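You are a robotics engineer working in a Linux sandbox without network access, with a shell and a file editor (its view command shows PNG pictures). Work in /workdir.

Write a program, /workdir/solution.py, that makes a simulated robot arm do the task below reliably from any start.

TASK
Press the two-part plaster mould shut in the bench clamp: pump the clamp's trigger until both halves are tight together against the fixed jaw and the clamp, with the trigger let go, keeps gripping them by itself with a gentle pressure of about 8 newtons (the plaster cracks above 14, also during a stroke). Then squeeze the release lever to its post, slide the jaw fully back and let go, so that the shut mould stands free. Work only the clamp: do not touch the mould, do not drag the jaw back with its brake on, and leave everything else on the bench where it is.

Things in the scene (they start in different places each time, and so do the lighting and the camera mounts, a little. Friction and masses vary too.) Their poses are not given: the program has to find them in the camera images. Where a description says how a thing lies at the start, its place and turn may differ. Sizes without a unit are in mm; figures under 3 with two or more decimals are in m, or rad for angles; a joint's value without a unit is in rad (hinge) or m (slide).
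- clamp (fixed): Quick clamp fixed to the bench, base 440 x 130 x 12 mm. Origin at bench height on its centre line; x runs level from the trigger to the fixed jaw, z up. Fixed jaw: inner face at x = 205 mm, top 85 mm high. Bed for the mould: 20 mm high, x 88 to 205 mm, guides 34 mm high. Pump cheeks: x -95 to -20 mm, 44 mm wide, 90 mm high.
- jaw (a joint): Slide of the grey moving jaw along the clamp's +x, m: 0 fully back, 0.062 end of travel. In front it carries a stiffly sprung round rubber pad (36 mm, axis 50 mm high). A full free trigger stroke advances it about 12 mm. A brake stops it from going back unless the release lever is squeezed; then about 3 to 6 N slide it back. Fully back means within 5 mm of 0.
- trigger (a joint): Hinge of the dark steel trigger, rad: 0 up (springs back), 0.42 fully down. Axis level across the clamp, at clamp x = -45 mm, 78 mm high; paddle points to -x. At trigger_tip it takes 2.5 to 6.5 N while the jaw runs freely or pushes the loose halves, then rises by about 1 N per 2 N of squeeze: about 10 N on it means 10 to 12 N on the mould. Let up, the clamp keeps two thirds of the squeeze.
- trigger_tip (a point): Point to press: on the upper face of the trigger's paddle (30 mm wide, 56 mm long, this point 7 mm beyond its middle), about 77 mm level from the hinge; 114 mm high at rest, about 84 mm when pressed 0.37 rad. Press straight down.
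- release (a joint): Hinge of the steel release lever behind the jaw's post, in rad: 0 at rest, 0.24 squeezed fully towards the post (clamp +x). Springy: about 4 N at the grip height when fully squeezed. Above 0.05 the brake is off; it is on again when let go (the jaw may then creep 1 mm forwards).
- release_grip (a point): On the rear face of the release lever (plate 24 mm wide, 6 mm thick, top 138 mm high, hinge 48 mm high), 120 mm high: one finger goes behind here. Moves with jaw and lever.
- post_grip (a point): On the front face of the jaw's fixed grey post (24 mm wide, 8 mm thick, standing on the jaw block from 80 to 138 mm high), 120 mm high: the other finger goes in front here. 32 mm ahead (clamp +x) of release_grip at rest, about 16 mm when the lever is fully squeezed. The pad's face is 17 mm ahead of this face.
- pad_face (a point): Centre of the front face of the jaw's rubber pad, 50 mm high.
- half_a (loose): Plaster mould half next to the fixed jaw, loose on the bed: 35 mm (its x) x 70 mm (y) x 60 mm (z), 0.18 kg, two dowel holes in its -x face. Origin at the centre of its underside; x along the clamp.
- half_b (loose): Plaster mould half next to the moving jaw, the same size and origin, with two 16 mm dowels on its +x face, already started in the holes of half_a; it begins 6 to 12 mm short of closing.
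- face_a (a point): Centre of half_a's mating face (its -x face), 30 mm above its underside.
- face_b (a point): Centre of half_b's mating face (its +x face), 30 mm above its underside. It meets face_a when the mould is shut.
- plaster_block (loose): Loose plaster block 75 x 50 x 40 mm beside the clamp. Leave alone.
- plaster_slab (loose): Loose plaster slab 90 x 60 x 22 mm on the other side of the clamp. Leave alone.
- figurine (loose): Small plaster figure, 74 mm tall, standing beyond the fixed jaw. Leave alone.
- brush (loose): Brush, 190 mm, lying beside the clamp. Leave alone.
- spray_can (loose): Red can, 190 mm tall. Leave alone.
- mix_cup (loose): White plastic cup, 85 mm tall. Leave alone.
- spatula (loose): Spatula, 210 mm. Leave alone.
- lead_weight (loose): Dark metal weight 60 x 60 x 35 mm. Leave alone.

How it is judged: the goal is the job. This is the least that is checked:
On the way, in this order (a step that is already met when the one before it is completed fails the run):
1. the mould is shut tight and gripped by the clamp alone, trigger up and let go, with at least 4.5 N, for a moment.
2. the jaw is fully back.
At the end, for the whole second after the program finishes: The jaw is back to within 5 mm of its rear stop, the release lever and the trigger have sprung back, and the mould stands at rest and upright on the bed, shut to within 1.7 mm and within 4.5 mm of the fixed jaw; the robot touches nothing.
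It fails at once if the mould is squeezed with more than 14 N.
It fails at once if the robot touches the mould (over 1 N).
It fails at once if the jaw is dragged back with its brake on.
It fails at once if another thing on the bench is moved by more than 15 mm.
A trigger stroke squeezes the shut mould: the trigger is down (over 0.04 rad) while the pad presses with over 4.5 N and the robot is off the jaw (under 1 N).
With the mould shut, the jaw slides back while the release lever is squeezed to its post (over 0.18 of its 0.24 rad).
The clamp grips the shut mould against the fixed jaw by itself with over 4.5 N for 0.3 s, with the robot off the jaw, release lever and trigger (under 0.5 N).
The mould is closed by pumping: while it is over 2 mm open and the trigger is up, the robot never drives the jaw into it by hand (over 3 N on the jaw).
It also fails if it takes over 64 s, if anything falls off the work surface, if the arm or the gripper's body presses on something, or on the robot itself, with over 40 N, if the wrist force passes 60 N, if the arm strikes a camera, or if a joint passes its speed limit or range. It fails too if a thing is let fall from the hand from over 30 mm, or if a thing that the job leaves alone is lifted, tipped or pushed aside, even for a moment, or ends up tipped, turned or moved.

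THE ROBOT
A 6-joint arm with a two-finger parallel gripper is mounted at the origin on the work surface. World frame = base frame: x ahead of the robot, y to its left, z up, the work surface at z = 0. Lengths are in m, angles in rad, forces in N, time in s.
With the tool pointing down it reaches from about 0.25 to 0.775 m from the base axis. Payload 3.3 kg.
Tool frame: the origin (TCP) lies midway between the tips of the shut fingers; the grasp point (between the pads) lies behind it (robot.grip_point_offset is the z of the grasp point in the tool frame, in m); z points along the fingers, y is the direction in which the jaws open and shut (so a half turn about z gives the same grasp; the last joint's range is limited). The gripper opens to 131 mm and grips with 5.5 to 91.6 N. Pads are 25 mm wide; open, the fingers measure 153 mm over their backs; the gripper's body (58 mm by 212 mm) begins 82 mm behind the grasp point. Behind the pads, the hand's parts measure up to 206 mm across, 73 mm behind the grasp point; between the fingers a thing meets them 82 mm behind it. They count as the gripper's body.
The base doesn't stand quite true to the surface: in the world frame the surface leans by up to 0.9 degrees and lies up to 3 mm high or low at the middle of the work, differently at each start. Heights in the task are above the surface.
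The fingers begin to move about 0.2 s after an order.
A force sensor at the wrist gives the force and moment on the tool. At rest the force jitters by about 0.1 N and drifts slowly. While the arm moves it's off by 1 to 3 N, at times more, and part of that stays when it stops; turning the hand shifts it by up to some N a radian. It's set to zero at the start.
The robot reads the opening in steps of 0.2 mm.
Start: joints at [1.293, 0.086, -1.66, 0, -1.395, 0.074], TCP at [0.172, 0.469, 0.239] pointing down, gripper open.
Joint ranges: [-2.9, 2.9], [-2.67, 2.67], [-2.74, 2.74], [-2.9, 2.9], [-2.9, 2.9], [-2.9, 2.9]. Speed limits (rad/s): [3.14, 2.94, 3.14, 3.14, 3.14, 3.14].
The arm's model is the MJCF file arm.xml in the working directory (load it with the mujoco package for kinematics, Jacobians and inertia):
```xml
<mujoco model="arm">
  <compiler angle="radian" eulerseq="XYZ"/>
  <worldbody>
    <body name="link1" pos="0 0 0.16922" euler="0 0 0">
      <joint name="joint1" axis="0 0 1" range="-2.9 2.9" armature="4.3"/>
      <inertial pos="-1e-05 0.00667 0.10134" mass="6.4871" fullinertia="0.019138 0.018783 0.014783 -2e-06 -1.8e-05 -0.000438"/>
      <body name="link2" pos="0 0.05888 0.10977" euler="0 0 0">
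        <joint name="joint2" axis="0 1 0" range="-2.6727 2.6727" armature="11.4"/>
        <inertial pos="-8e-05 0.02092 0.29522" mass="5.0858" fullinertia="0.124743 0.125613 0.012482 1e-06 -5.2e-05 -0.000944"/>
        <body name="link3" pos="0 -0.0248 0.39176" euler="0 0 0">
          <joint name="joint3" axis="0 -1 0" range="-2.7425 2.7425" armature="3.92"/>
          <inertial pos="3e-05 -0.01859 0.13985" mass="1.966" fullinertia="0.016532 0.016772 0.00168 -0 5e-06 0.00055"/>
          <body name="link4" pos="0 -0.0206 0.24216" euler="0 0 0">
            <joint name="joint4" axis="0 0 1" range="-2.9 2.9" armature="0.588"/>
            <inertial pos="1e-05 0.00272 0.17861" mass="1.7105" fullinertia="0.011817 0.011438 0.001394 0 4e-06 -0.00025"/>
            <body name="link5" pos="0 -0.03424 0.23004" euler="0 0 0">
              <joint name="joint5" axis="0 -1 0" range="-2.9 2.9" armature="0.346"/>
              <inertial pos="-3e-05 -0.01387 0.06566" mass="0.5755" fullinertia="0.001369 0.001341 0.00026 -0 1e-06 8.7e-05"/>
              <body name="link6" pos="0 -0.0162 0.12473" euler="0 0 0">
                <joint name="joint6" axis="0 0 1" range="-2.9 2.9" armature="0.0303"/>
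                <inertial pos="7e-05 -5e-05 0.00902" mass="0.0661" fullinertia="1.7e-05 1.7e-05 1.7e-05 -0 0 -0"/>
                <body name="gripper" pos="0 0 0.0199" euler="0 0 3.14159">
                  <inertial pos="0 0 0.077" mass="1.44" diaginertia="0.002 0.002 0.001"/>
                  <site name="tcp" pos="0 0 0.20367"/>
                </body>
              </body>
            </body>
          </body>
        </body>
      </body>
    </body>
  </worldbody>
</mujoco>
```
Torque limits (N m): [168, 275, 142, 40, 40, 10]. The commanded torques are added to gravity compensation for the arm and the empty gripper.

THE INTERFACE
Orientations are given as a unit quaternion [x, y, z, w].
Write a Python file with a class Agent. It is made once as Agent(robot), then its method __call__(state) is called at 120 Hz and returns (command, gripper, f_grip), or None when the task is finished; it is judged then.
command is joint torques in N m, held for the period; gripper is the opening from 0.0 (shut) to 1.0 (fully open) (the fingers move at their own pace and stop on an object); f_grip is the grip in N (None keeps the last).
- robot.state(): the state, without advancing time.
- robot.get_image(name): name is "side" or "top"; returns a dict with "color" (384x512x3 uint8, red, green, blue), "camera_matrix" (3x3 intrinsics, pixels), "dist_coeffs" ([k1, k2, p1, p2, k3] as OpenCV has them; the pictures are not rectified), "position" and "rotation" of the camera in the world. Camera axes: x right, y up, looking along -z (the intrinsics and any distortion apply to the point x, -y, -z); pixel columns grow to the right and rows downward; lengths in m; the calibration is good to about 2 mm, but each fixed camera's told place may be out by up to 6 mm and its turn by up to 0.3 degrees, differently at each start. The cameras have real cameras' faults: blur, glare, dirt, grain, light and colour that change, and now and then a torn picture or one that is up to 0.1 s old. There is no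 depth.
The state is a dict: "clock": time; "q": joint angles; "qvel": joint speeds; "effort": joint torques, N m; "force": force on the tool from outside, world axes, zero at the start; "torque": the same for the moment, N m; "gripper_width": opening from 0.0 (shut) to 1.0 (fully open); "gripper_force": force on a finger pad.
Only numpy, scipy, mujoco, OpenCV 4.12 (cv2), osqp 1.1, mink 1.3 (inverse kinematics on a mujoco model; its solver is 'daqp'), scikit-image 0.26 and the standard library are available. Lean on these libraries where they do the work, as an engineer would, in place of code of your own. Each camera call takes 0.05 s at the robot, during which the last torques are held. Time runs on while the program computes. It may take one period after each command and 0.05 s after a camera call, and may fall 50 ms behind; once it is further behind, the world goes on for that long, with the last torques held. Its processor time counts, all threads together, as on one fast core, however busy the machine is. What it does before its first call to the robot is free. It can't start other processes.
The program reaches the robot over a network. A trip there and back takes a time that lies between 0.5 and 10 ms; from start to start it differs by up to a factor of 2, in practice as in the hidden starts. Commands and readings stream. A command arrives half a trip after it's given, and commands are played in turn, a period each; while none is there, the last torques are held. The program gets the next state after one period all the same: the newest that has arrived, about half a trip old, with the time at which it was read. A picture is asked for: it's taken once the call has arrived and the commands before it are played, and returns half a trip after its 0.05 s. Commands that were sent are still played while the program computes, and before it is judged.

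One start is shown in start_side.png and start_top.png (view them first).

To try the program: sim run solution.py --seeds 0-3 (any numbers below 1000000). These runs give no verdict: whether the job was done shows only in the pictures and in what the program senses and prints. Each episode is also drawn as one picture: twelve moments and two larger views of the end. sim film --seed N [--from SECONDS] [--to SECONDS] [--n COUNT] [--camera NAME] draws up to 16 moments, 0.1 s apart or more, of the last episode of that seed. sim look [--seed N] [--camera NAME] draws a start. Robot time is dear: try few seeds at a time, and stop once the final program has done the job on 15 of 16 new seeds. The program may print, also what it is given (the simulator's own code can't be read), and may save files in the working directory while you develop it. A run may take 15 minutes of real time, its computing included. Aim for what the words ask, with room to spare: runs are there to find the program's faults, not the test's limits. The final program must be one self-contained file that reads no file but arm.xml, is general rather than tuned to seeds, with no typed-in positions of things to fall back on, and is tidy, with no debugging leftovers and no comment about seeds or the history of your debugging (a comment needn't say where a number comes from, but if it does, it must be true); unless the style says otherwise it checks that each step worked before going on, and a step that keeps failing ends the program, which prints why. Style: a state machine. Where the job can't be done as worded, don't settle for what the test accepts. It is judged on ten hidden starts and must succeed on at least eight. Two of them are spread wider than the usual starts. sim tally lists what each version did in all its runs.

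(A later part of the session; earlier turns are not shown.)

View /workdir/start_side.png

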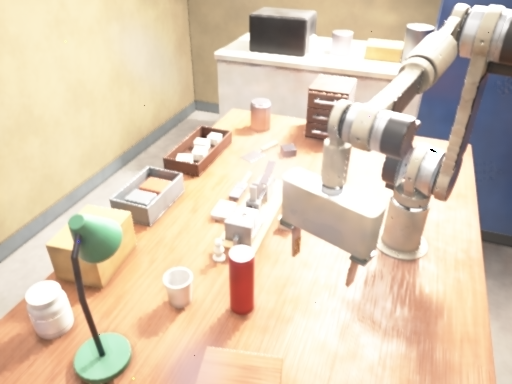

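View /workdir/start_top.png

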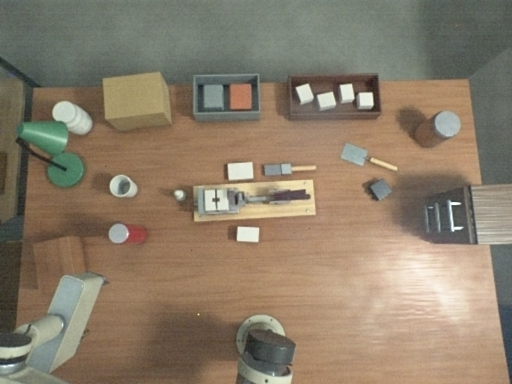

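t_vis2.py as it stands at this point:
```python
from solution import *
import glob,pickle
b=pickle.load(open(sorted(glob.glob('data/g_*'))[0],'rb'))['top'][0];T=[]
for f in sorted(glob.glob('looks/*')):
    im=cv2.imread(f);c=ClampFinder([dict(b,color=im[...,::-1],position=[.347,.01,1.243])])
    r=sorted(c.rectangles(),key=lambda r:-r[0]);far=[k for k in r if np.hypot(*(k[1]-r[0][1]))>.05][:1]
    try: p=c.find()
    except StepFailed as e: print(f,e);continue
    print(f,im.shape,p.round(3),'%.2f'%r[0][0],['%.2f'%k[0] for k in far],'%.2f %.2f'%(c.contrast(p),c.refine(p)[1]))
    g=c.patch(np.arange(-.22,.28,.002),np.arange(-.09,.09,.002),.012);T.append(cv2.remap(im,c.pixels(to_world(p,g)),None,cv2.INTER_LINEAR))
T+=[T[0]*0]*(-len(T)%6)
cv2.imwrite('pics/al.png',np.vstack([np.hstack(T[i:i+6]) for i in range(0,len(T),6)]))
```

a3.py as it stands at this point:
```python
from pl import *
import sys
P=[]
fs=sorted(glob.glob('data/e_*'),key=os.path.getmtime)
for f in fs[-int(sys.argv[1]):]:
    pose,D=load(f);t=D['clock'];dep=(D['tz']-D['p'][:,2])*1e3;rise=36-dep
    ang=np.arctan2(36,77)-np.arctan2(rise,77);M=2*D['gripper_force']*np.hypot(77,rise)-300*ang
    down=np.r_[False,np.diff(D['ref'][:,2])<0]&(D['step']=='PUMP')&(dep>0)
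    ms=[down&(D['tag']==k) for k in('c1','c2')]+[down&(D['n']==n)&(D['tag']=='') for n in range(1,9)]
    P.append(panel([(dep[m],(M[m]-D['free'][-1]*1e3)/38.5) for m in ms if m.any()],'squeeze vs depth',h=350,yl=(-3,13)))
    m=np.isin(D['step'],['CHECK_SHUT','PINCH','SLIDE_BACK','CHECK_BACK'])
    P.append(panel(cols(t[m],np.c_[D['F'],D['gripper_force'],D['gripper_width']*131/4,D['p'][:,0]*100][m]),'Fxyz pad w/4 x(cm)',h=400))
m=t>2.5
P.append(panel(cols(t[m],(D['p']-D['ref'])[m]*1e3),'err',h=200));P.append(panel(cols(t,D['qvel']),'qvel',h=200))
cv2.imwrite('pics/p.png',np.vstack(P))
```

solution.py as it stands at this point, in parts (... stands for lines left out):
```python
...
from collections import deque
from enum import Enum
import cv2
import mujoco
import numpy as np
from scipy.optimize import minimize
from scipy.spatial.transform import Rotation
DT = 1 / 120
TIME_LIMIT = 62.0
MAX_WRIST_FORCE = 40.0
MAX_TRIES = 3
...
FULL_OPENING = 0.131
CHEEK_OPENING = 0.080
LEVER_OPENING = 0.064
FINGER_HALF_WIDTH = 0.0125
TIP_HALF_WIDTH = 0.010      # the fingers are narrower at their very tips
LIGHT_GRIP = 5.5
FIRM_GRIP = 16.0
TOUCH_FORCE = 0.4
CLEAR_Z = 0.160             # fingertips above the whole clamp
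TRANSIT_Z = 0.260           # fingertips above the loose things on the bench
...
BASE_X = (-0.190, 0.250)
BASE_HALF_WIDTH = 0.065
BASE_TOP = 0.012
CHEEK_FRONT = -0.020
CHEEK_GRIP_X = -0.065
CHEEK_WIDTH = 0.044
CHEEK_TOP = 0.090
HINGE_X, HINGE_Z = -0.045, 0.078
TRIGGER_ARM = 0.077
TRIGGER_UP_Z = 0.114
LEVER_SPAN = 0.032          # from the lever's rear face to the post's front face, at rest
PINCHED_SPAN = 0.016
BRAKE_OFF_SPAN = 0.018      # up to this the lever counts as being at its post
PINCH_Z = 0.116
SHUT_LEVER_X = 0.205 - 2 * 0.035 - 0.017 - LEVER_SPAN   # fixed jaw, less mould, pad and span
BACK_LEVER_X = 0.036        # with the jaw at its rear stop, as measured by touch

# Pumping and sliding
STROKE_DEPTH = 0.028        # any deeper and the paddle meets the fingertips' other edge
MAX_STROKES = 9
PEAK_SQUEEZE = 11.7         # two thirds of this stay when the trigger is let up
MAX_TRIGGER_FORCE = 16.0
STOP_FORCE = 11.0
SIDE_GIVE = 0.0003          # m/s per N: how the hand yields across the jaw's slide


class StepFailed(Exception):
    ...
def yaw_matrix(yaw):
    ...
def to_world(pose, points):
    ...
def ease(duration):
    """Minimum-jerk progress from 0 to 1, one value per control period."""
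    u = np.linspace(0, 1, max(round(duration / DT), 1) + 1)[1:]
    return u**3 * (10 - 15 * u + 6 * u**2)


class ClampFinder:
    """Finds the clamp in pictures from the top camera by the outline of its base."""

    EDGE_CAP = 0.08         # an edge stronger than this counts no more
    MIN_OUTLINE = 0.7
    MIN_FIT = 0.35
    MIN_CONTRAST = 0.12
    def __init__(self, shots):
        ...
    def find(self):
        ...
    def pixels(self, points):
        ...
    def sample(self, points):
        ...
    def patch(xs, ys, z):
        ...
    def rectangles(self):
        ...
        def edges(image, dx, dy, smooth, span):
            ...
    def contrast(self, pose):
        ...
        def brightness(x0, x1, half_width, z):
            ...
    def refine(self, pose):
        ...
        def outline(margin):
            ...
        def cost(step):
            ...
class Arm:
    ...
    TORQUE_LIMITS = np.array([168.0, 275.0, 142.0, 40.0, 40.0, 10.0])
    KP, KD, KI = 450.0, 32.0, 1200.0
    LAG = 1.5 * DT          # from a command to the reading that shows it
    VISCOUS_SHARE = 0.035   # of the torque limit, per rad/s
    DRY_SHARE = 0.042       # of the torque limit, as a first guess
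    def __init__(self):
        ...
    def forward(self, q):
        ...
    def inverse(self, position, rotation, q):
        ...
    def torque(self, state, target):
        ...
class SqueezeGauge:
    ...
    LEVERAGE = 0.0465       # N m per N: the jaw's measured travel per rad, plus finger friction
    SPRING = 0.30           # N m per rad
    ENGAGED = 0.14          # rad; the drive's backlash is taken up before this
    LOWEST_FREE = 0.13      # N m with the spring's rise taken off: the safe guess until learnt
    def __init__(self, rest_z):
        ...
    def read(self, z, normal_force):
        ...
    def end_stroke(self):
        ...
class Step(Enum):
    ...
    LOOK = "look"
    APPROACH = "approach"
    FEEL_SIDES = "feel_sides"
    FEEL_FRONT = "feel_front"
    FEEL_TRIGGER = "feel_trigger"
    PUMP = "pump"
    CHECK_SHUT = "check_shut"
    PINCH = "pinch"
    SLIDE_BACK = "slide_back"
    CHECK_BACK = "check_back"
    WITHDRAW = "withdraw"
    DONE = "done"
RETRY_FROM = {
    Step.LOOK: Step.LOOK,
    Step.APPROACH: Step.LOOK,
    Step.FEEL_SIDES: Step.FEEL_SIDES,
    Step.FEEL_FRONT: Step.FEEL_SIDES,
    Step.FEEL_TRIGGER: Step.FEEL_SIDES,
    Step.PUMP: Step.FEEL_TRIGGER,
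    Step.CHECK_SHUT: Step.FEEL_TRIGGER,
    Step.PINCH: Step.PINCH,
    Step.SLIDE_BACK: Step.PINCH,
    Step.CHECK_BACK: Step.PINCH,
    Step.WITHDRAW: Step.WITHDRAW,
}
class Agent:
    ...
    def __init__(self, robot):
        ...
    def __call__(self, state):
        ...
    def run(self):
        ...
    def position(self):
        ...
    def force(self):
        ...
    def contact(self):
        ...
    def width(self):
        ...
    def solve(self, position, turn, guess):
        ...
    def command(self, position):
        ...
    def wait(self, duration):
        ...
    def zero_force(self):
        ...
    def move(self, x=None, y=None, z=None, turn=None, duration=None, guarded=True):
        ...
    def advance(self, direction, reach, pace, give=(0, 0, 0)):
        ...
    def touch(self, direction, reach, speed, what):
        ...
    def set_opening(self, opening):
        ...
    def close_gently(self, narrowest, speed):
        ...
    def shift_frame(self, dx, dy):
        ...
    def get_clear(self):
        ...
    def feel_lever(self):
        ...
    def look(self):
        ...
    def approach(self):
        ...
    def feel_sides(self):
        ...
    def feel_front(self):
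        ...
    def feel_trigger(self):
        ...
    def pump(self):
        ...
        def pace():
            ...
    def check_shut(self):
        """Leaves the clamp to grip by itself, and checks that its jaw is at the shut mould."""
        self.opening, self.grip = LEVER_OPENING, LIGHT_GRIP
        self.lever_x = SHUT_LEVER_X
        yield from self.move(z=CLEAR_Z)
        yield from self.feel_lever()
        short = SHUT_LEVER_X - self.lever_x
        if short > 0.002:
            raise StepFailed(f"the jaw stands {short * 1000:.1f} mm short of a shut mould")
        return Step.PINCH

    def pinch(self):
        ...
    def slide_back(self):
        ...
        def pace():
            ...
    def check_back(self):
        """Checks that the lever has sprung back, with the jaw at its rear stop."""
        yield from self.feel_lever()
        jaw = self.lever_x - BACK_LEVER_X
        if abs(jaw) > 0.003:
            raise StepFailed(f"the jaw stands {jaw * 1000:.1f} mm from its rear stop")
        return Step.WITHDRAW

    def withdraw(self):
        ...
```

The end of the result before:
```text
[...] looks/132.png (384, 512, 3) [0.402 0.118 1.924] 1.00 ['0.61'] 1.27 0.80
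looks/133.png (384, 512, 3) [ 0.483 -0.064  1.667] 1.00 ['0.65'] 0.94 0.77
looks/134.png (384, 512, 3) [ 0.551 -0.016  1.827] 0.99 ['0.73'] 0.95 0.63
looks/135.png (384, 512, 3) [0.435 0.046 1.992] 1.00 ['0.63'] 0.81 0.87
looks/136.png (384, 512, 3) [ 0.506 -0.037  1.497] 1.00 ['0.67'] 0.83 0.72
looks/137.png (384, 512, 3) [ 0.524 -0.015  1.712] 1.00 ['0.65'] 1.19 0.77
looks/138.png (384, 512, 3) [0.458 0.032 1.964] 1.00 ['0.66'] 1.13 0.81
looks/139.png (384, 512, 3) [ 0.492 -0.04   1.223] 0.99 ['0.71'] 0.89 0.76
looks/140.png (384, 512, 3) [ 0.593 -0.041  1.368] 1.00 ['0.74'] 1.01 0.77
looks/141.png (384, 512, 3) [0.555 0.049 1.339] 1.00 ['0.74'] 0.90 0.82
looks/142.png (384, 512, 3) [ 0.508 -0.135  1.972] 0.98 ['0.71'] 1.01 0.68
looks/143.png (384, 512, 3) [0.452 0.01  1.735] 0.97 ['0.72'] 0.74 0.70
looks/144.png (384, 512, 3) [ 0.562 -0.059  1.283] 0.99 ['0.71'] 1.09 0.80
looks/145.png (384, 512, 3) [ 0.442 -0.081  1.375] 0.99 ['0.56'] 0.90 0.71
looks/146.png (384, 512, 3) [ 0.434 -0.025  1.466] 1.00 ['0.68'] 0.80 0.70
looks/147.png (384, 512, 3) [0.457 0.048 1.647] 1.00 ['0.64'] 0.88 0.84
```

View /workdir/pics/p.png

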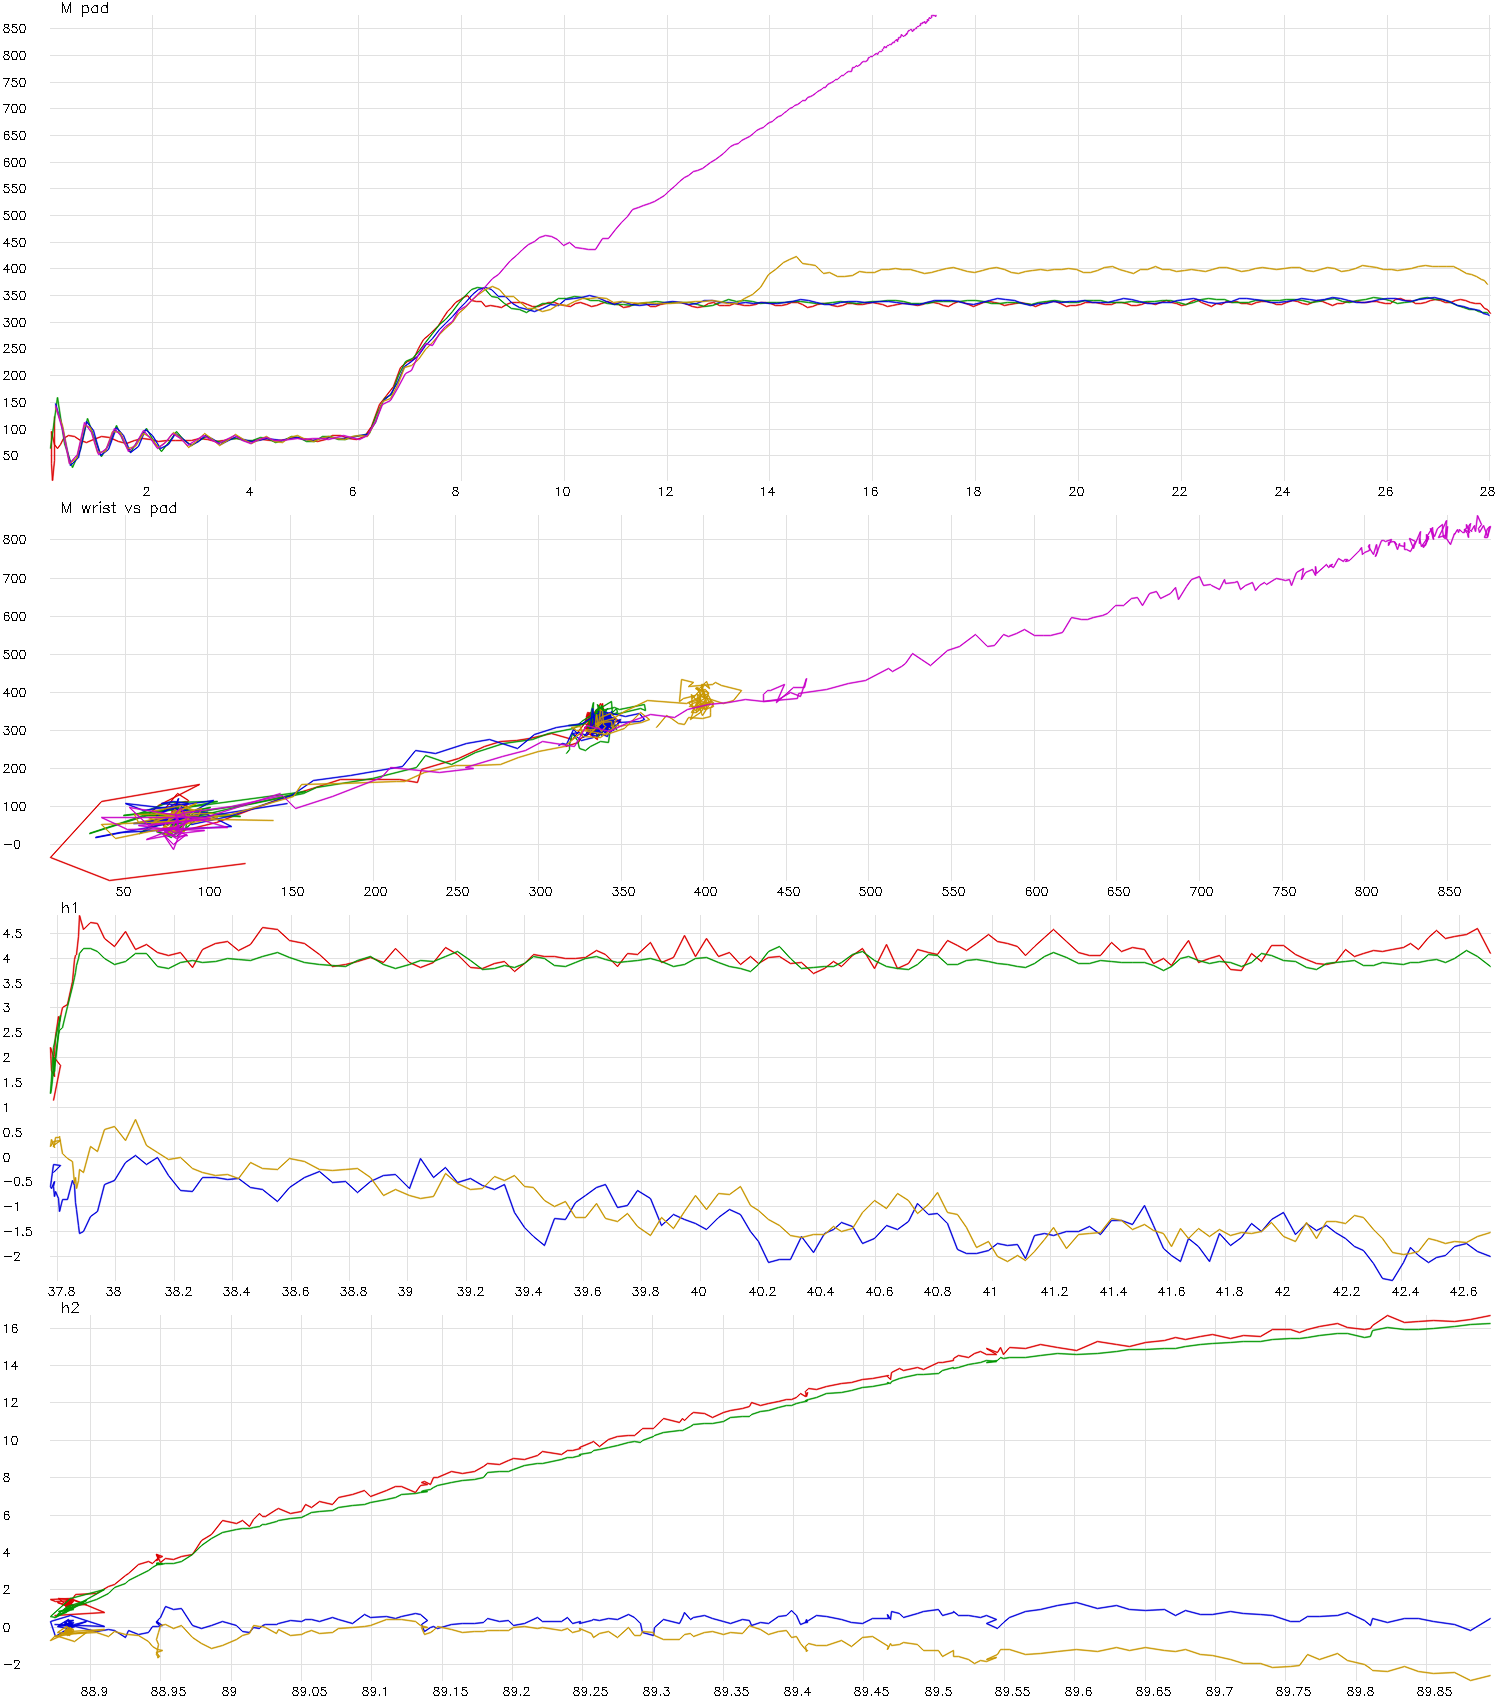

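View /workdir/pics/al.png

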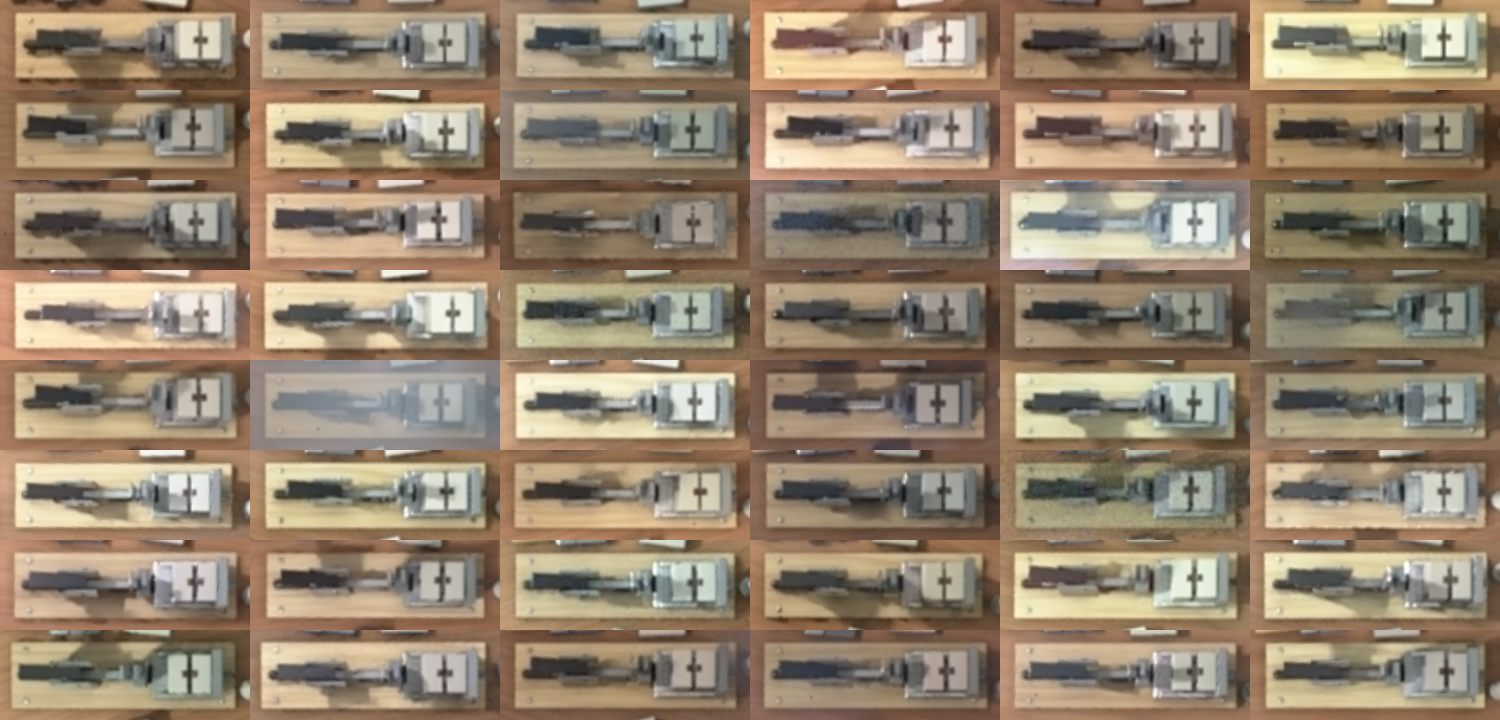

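```bash
cd /workdir; python - <<'E'
s=open('solution.py').read()
def r(a,b):
    global s
    assert a in s,a
    s=s.replace(a,b)
r("PEAK_SQUEEZE = 11.7 ","PEAK_SQUEEZE = 12.0 ")
r("MIN_OUTLINE = 0.7","MIN_OUTLINE = 0.6");r("MIN_FIT = 0.35","MIN_FIT = 0.2");r("MIN_CONTRAST = 0.12","MIN_CONTRAST = 0.08")
r("""short of a shut mould")
""","""short of a shut mould")
        print(f"The clamp holds its jaw {-short * 1000:+.1f} mm from the shut mould's length.")
""")
r("""mm from its rear stop")
""","""mm from its rear stop")
        print(f"The lever is back at rest, the jaw {jaw * 1000:+.1f} mm from its rear stop.")
""")
open('solution.py','w').write(s)
E
python t_vis2.py | awk '{print $1,$5,$6,$7,$8}' | md5sum; python t_vis2.py | awk '{print $1,$5,$6,$7,$8}' | paste - - - 
cat solution.py dev_tail.py > dev.py; sim run dev.py --seeds 124,125,132 | grep -v "None None"; python a3.py 3
```

View /workdir/pics/p.png

```text
590b7cc5cc2f34c7838589546db1f98a  -
looks/100.png [0.551 0.046 1.25 ]	looks/101.png [0.455 0.005 1.656] 0.97	looks/102.png [0.583 0.014 1.455] 0.99
looks/103.png [ 0.583 -0.027 1.896]	looks/104.png [ 0.52 -0.013 1.287]	looks/105.png [ 0.594 -0.064 1.586]
looks/106.png [ 0.595 -0.114 1.595]	looks/107.png [0.466 0.107 1.785] 1.00	looks/108.png [ 0.502 -0.091 1.447]
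looks/109.png [0.597 0.115 1.432] 1.00	looks/110.png [0.576 0.098 1.598] 1.00	looks/111.png [ 0.542 -0.043 1.734]
looks/112.png [0.473 0.021 1.199] 0.99	looks/113.png [ 0.549 -0.154 1.685]	looks/114.png [ 0.495 -0.116 1.743]
looks/115.png [ 0.476 -0.015 1.868]	looks/116.png [0.465 0.083 1.982] 0.92	looks/117.png [0.445 0.003 1.487] 0.98
looks/118.png [0.455 0.149 1.395] 1.00	looks/119.png [0.468 0.101 1.314] 0.99	looks/120.png [ 0.527 -0.093 1.73
looks/121.png [0.452 0.049 1.673] 1.00	looks/122.png [ 0.477 -0.02 1.386]	looks/123.png [0.506 0.036 1.341] 0.99
looks/124.png [0.597 0.108 1.801] 1.00	looks/125.png [ 0.442 -0.095 1.363]	looks/126.png [0.458 0.101 1.99 ]
looks/127.png [ 0.461 -0.13 1.913]	looks/128.png [0.493 0.055 1.521] 1.00	looks/129.png [ 0.547 -0.028 1.934]
looks/130.png [ 0.415 -0.131 1.504]	looks/131.png [0.522 0.02 1.304] 1.00	looks/132.png [0.402 0.118 1.924] 1.00
looks/133.png [ 0.483 -0.064 1.667]	looks/134.png [ 0.551 -0.016 1.827]	looks/135.png [0.435 0.046 1.992] 1.00
looks/136.png [ 0.506 -0.037 1.497]	looks/137.png [ 0.524 -0.015 1.712]	looks/138.png [0.458 0.032 1.964] 1.00
looks/139.png [ 0.492 -0.04 1.223]	looks/140.png [ 0.593 -0.041 1.368]	looks/141.png [0.555 0.049 1.339] 1.00
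looks/142.png [ 0.508 -0.135 1.972]	looks/143.png [0.452 0.01 1.735] 0.97	looks/144.png [ 0.562 -0.059 1.283]
looks/145.png [ 0.442 -0.081 1.375]	looks/146.png [ 0.434 -0.025 1.466]	looks/147.png [0.457 0.048 1.647] 1.00
seed 124: ran (34.07 s, 0.49 s of it while the program computed)
  peaks (forces smoothed over 0.04 s; joint_speed as a share of its limit): {'wrist_N': 15.28, 'joint_speed': 0.42}
  printed:
    11.3 PUMP [0.606  0.1105 1.7639] lever 86.00 w 0.4 0.1114722428965774 None
    Stroke 3 squeezed the mould with about 12.0 N.
    20.1 CHECK_SHUT [0.606  0.1105 1.7639] lever 86.00 w 0.4 0.1114722428965774 0.33163127030542905
    The clamp holds its jaw -0.2 mm from the shut mould's length.
    24.4 PINCH [0.606  0.1105 1.7639] lever 85.81 w 64.1 0.1114722428965774 0.33163127030542905
    26.8 SLIDE_BACK [0.606  0.1105 1.7639] lever 85.81 w 14.4 0.1114722428965774 0.33163127030542905
    29.9 CHECK_BACK [0.606  0.1105 1.7639] lever 36.13 w 63.1 0.1114722428965774 0.33163127030542905
    The lever is back at rest, the jaw -0.5 mm from its rear stop.
    31.3 WITHDRAW [0.606  0.1105 1.7639] lever 35.51 w 64.1 0.1114722428965774 0.33163127030542905
    Done: the mould is shut and the jaw is back.
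    32.6 DONE [0.606  0.1105 1.7639] lever 35.51 w 64.1 0.1114722428965774 0.33163127030542905
    [ 7.41 13.77  6.52  1.68  1.85  0.32]
seed 125: ran (39.08 s, 0.43 s of it while the program computed)
  peaks (forces smoothed over 0.04 s; joint_speed as a share of its limit): {'wrist_N': 15.02, 'joint_speed': 0.47}
  printed:
    11.5 PUMP [ 0.4255 -0.0957  1.3155] lever 86.00 w 0.4 0.11230664315464983 None
    Stroke 5 squeezed the mould with about 12.0 N.
    25.2 CHECK_SHUT [ 0.4255 -0.0957  1.3155] lever 86.00 w 0.4 0.11230664315464983 0.33337073236252035
    The clamp holds its jaw +0.1 mm from the shut mould's length.
    29.5 PINCH [ 0.4255 -0.0957  1.3155] lever 86.07 w 64.1 0.11230664315464983 0.33337073236252035
    31.9 SLIDE_BACK [ 0.4255 -0.0957  1.3155] lever 86.07 w 14.2 0.11230664315464983 0.33337073236252035
    35.0 CHECK_BACK [ 0.4255 -0.0957  1.3155] lever 36.43 w 63.1 0.11230664315464983 0.33337073236252035
    The lever is back at rest, the jaw -0.1 mm from its rear stop.
    36.3 WITHDRAW [ 0.4255 -0.0957  1.3155] lever 35.87 w 64.1 0.11230664315464983 0.33337073236252035
    Done: the mould is shut and the jaw is back.
    37.7 DONE [ 0.4255 -0.0957  1.3155] lever 35.87 w 64.1 0.11230664315464983 0.33337073236252035
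    [ 8.77 13.34  6.51  1.68  1.84  0.44]
seed 132: ran (38.36 s, 0.45 s of it while the program computed)
  peaks (forces smoothed over 0.04 s; joint_speed as a share of its limit): {'wrist_N': 15.03, 'joint_speed': 0.41}
  printed:
    11.0 PUMP [0.433  0.1178 1.8777] lever 86.00 w 0.4 0.11709469752352167 None
    Stroke 5 squeezed the mould with about 12.0 N.
    24.6 CHECK_SHUT [0.433  0.1178 1.8777] lever 86.00 w 0.4 0.11709469752352167 0.3298490125446661
    The clamp holds its jaw +0.7 mm from the shut mould's length.
    28.9 PINCH [0.433  0.1178 1.8777] lever 86.66 w 64.1 0.11709469752352167 0.3298490125446661
    31.3 SLIDE_BACK [0.433  0.1178 1.8777] lever 86.66 w 13.8 0.11709469752352167 0.3298490125446661
    34.3 CHECK_BACK [0.433  0.1178 1.8777] lever 37.15 w 63.1 0.11709469752352167 0.3298490125446661
    The lever is back at rest, the jaw +0.3 mm from its rear stop.
    35.6 WITHDRAW [0.433  0.1178 1.8777] lever 36.35 w 64.1 0.11709469752352167 0.3298490125446661
    Done: the mould is shut and the jaw is back.
    36.9 DONE [0.433  0.1178 1.8777] lever 36.35 w 64.1 0.11709469752352167 0.3298490125446661
    [ 8.82 13.36  6.51  1.68  1.84  0.44]
seed 124 drawn, picture: /workdir/pics/film_16_124.png
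seed 125 drawn, picture: /workdir/pics/film_16_125.png
seed 132 drawn, picture: /workdir/pics/film_16_132.png
3 run
```

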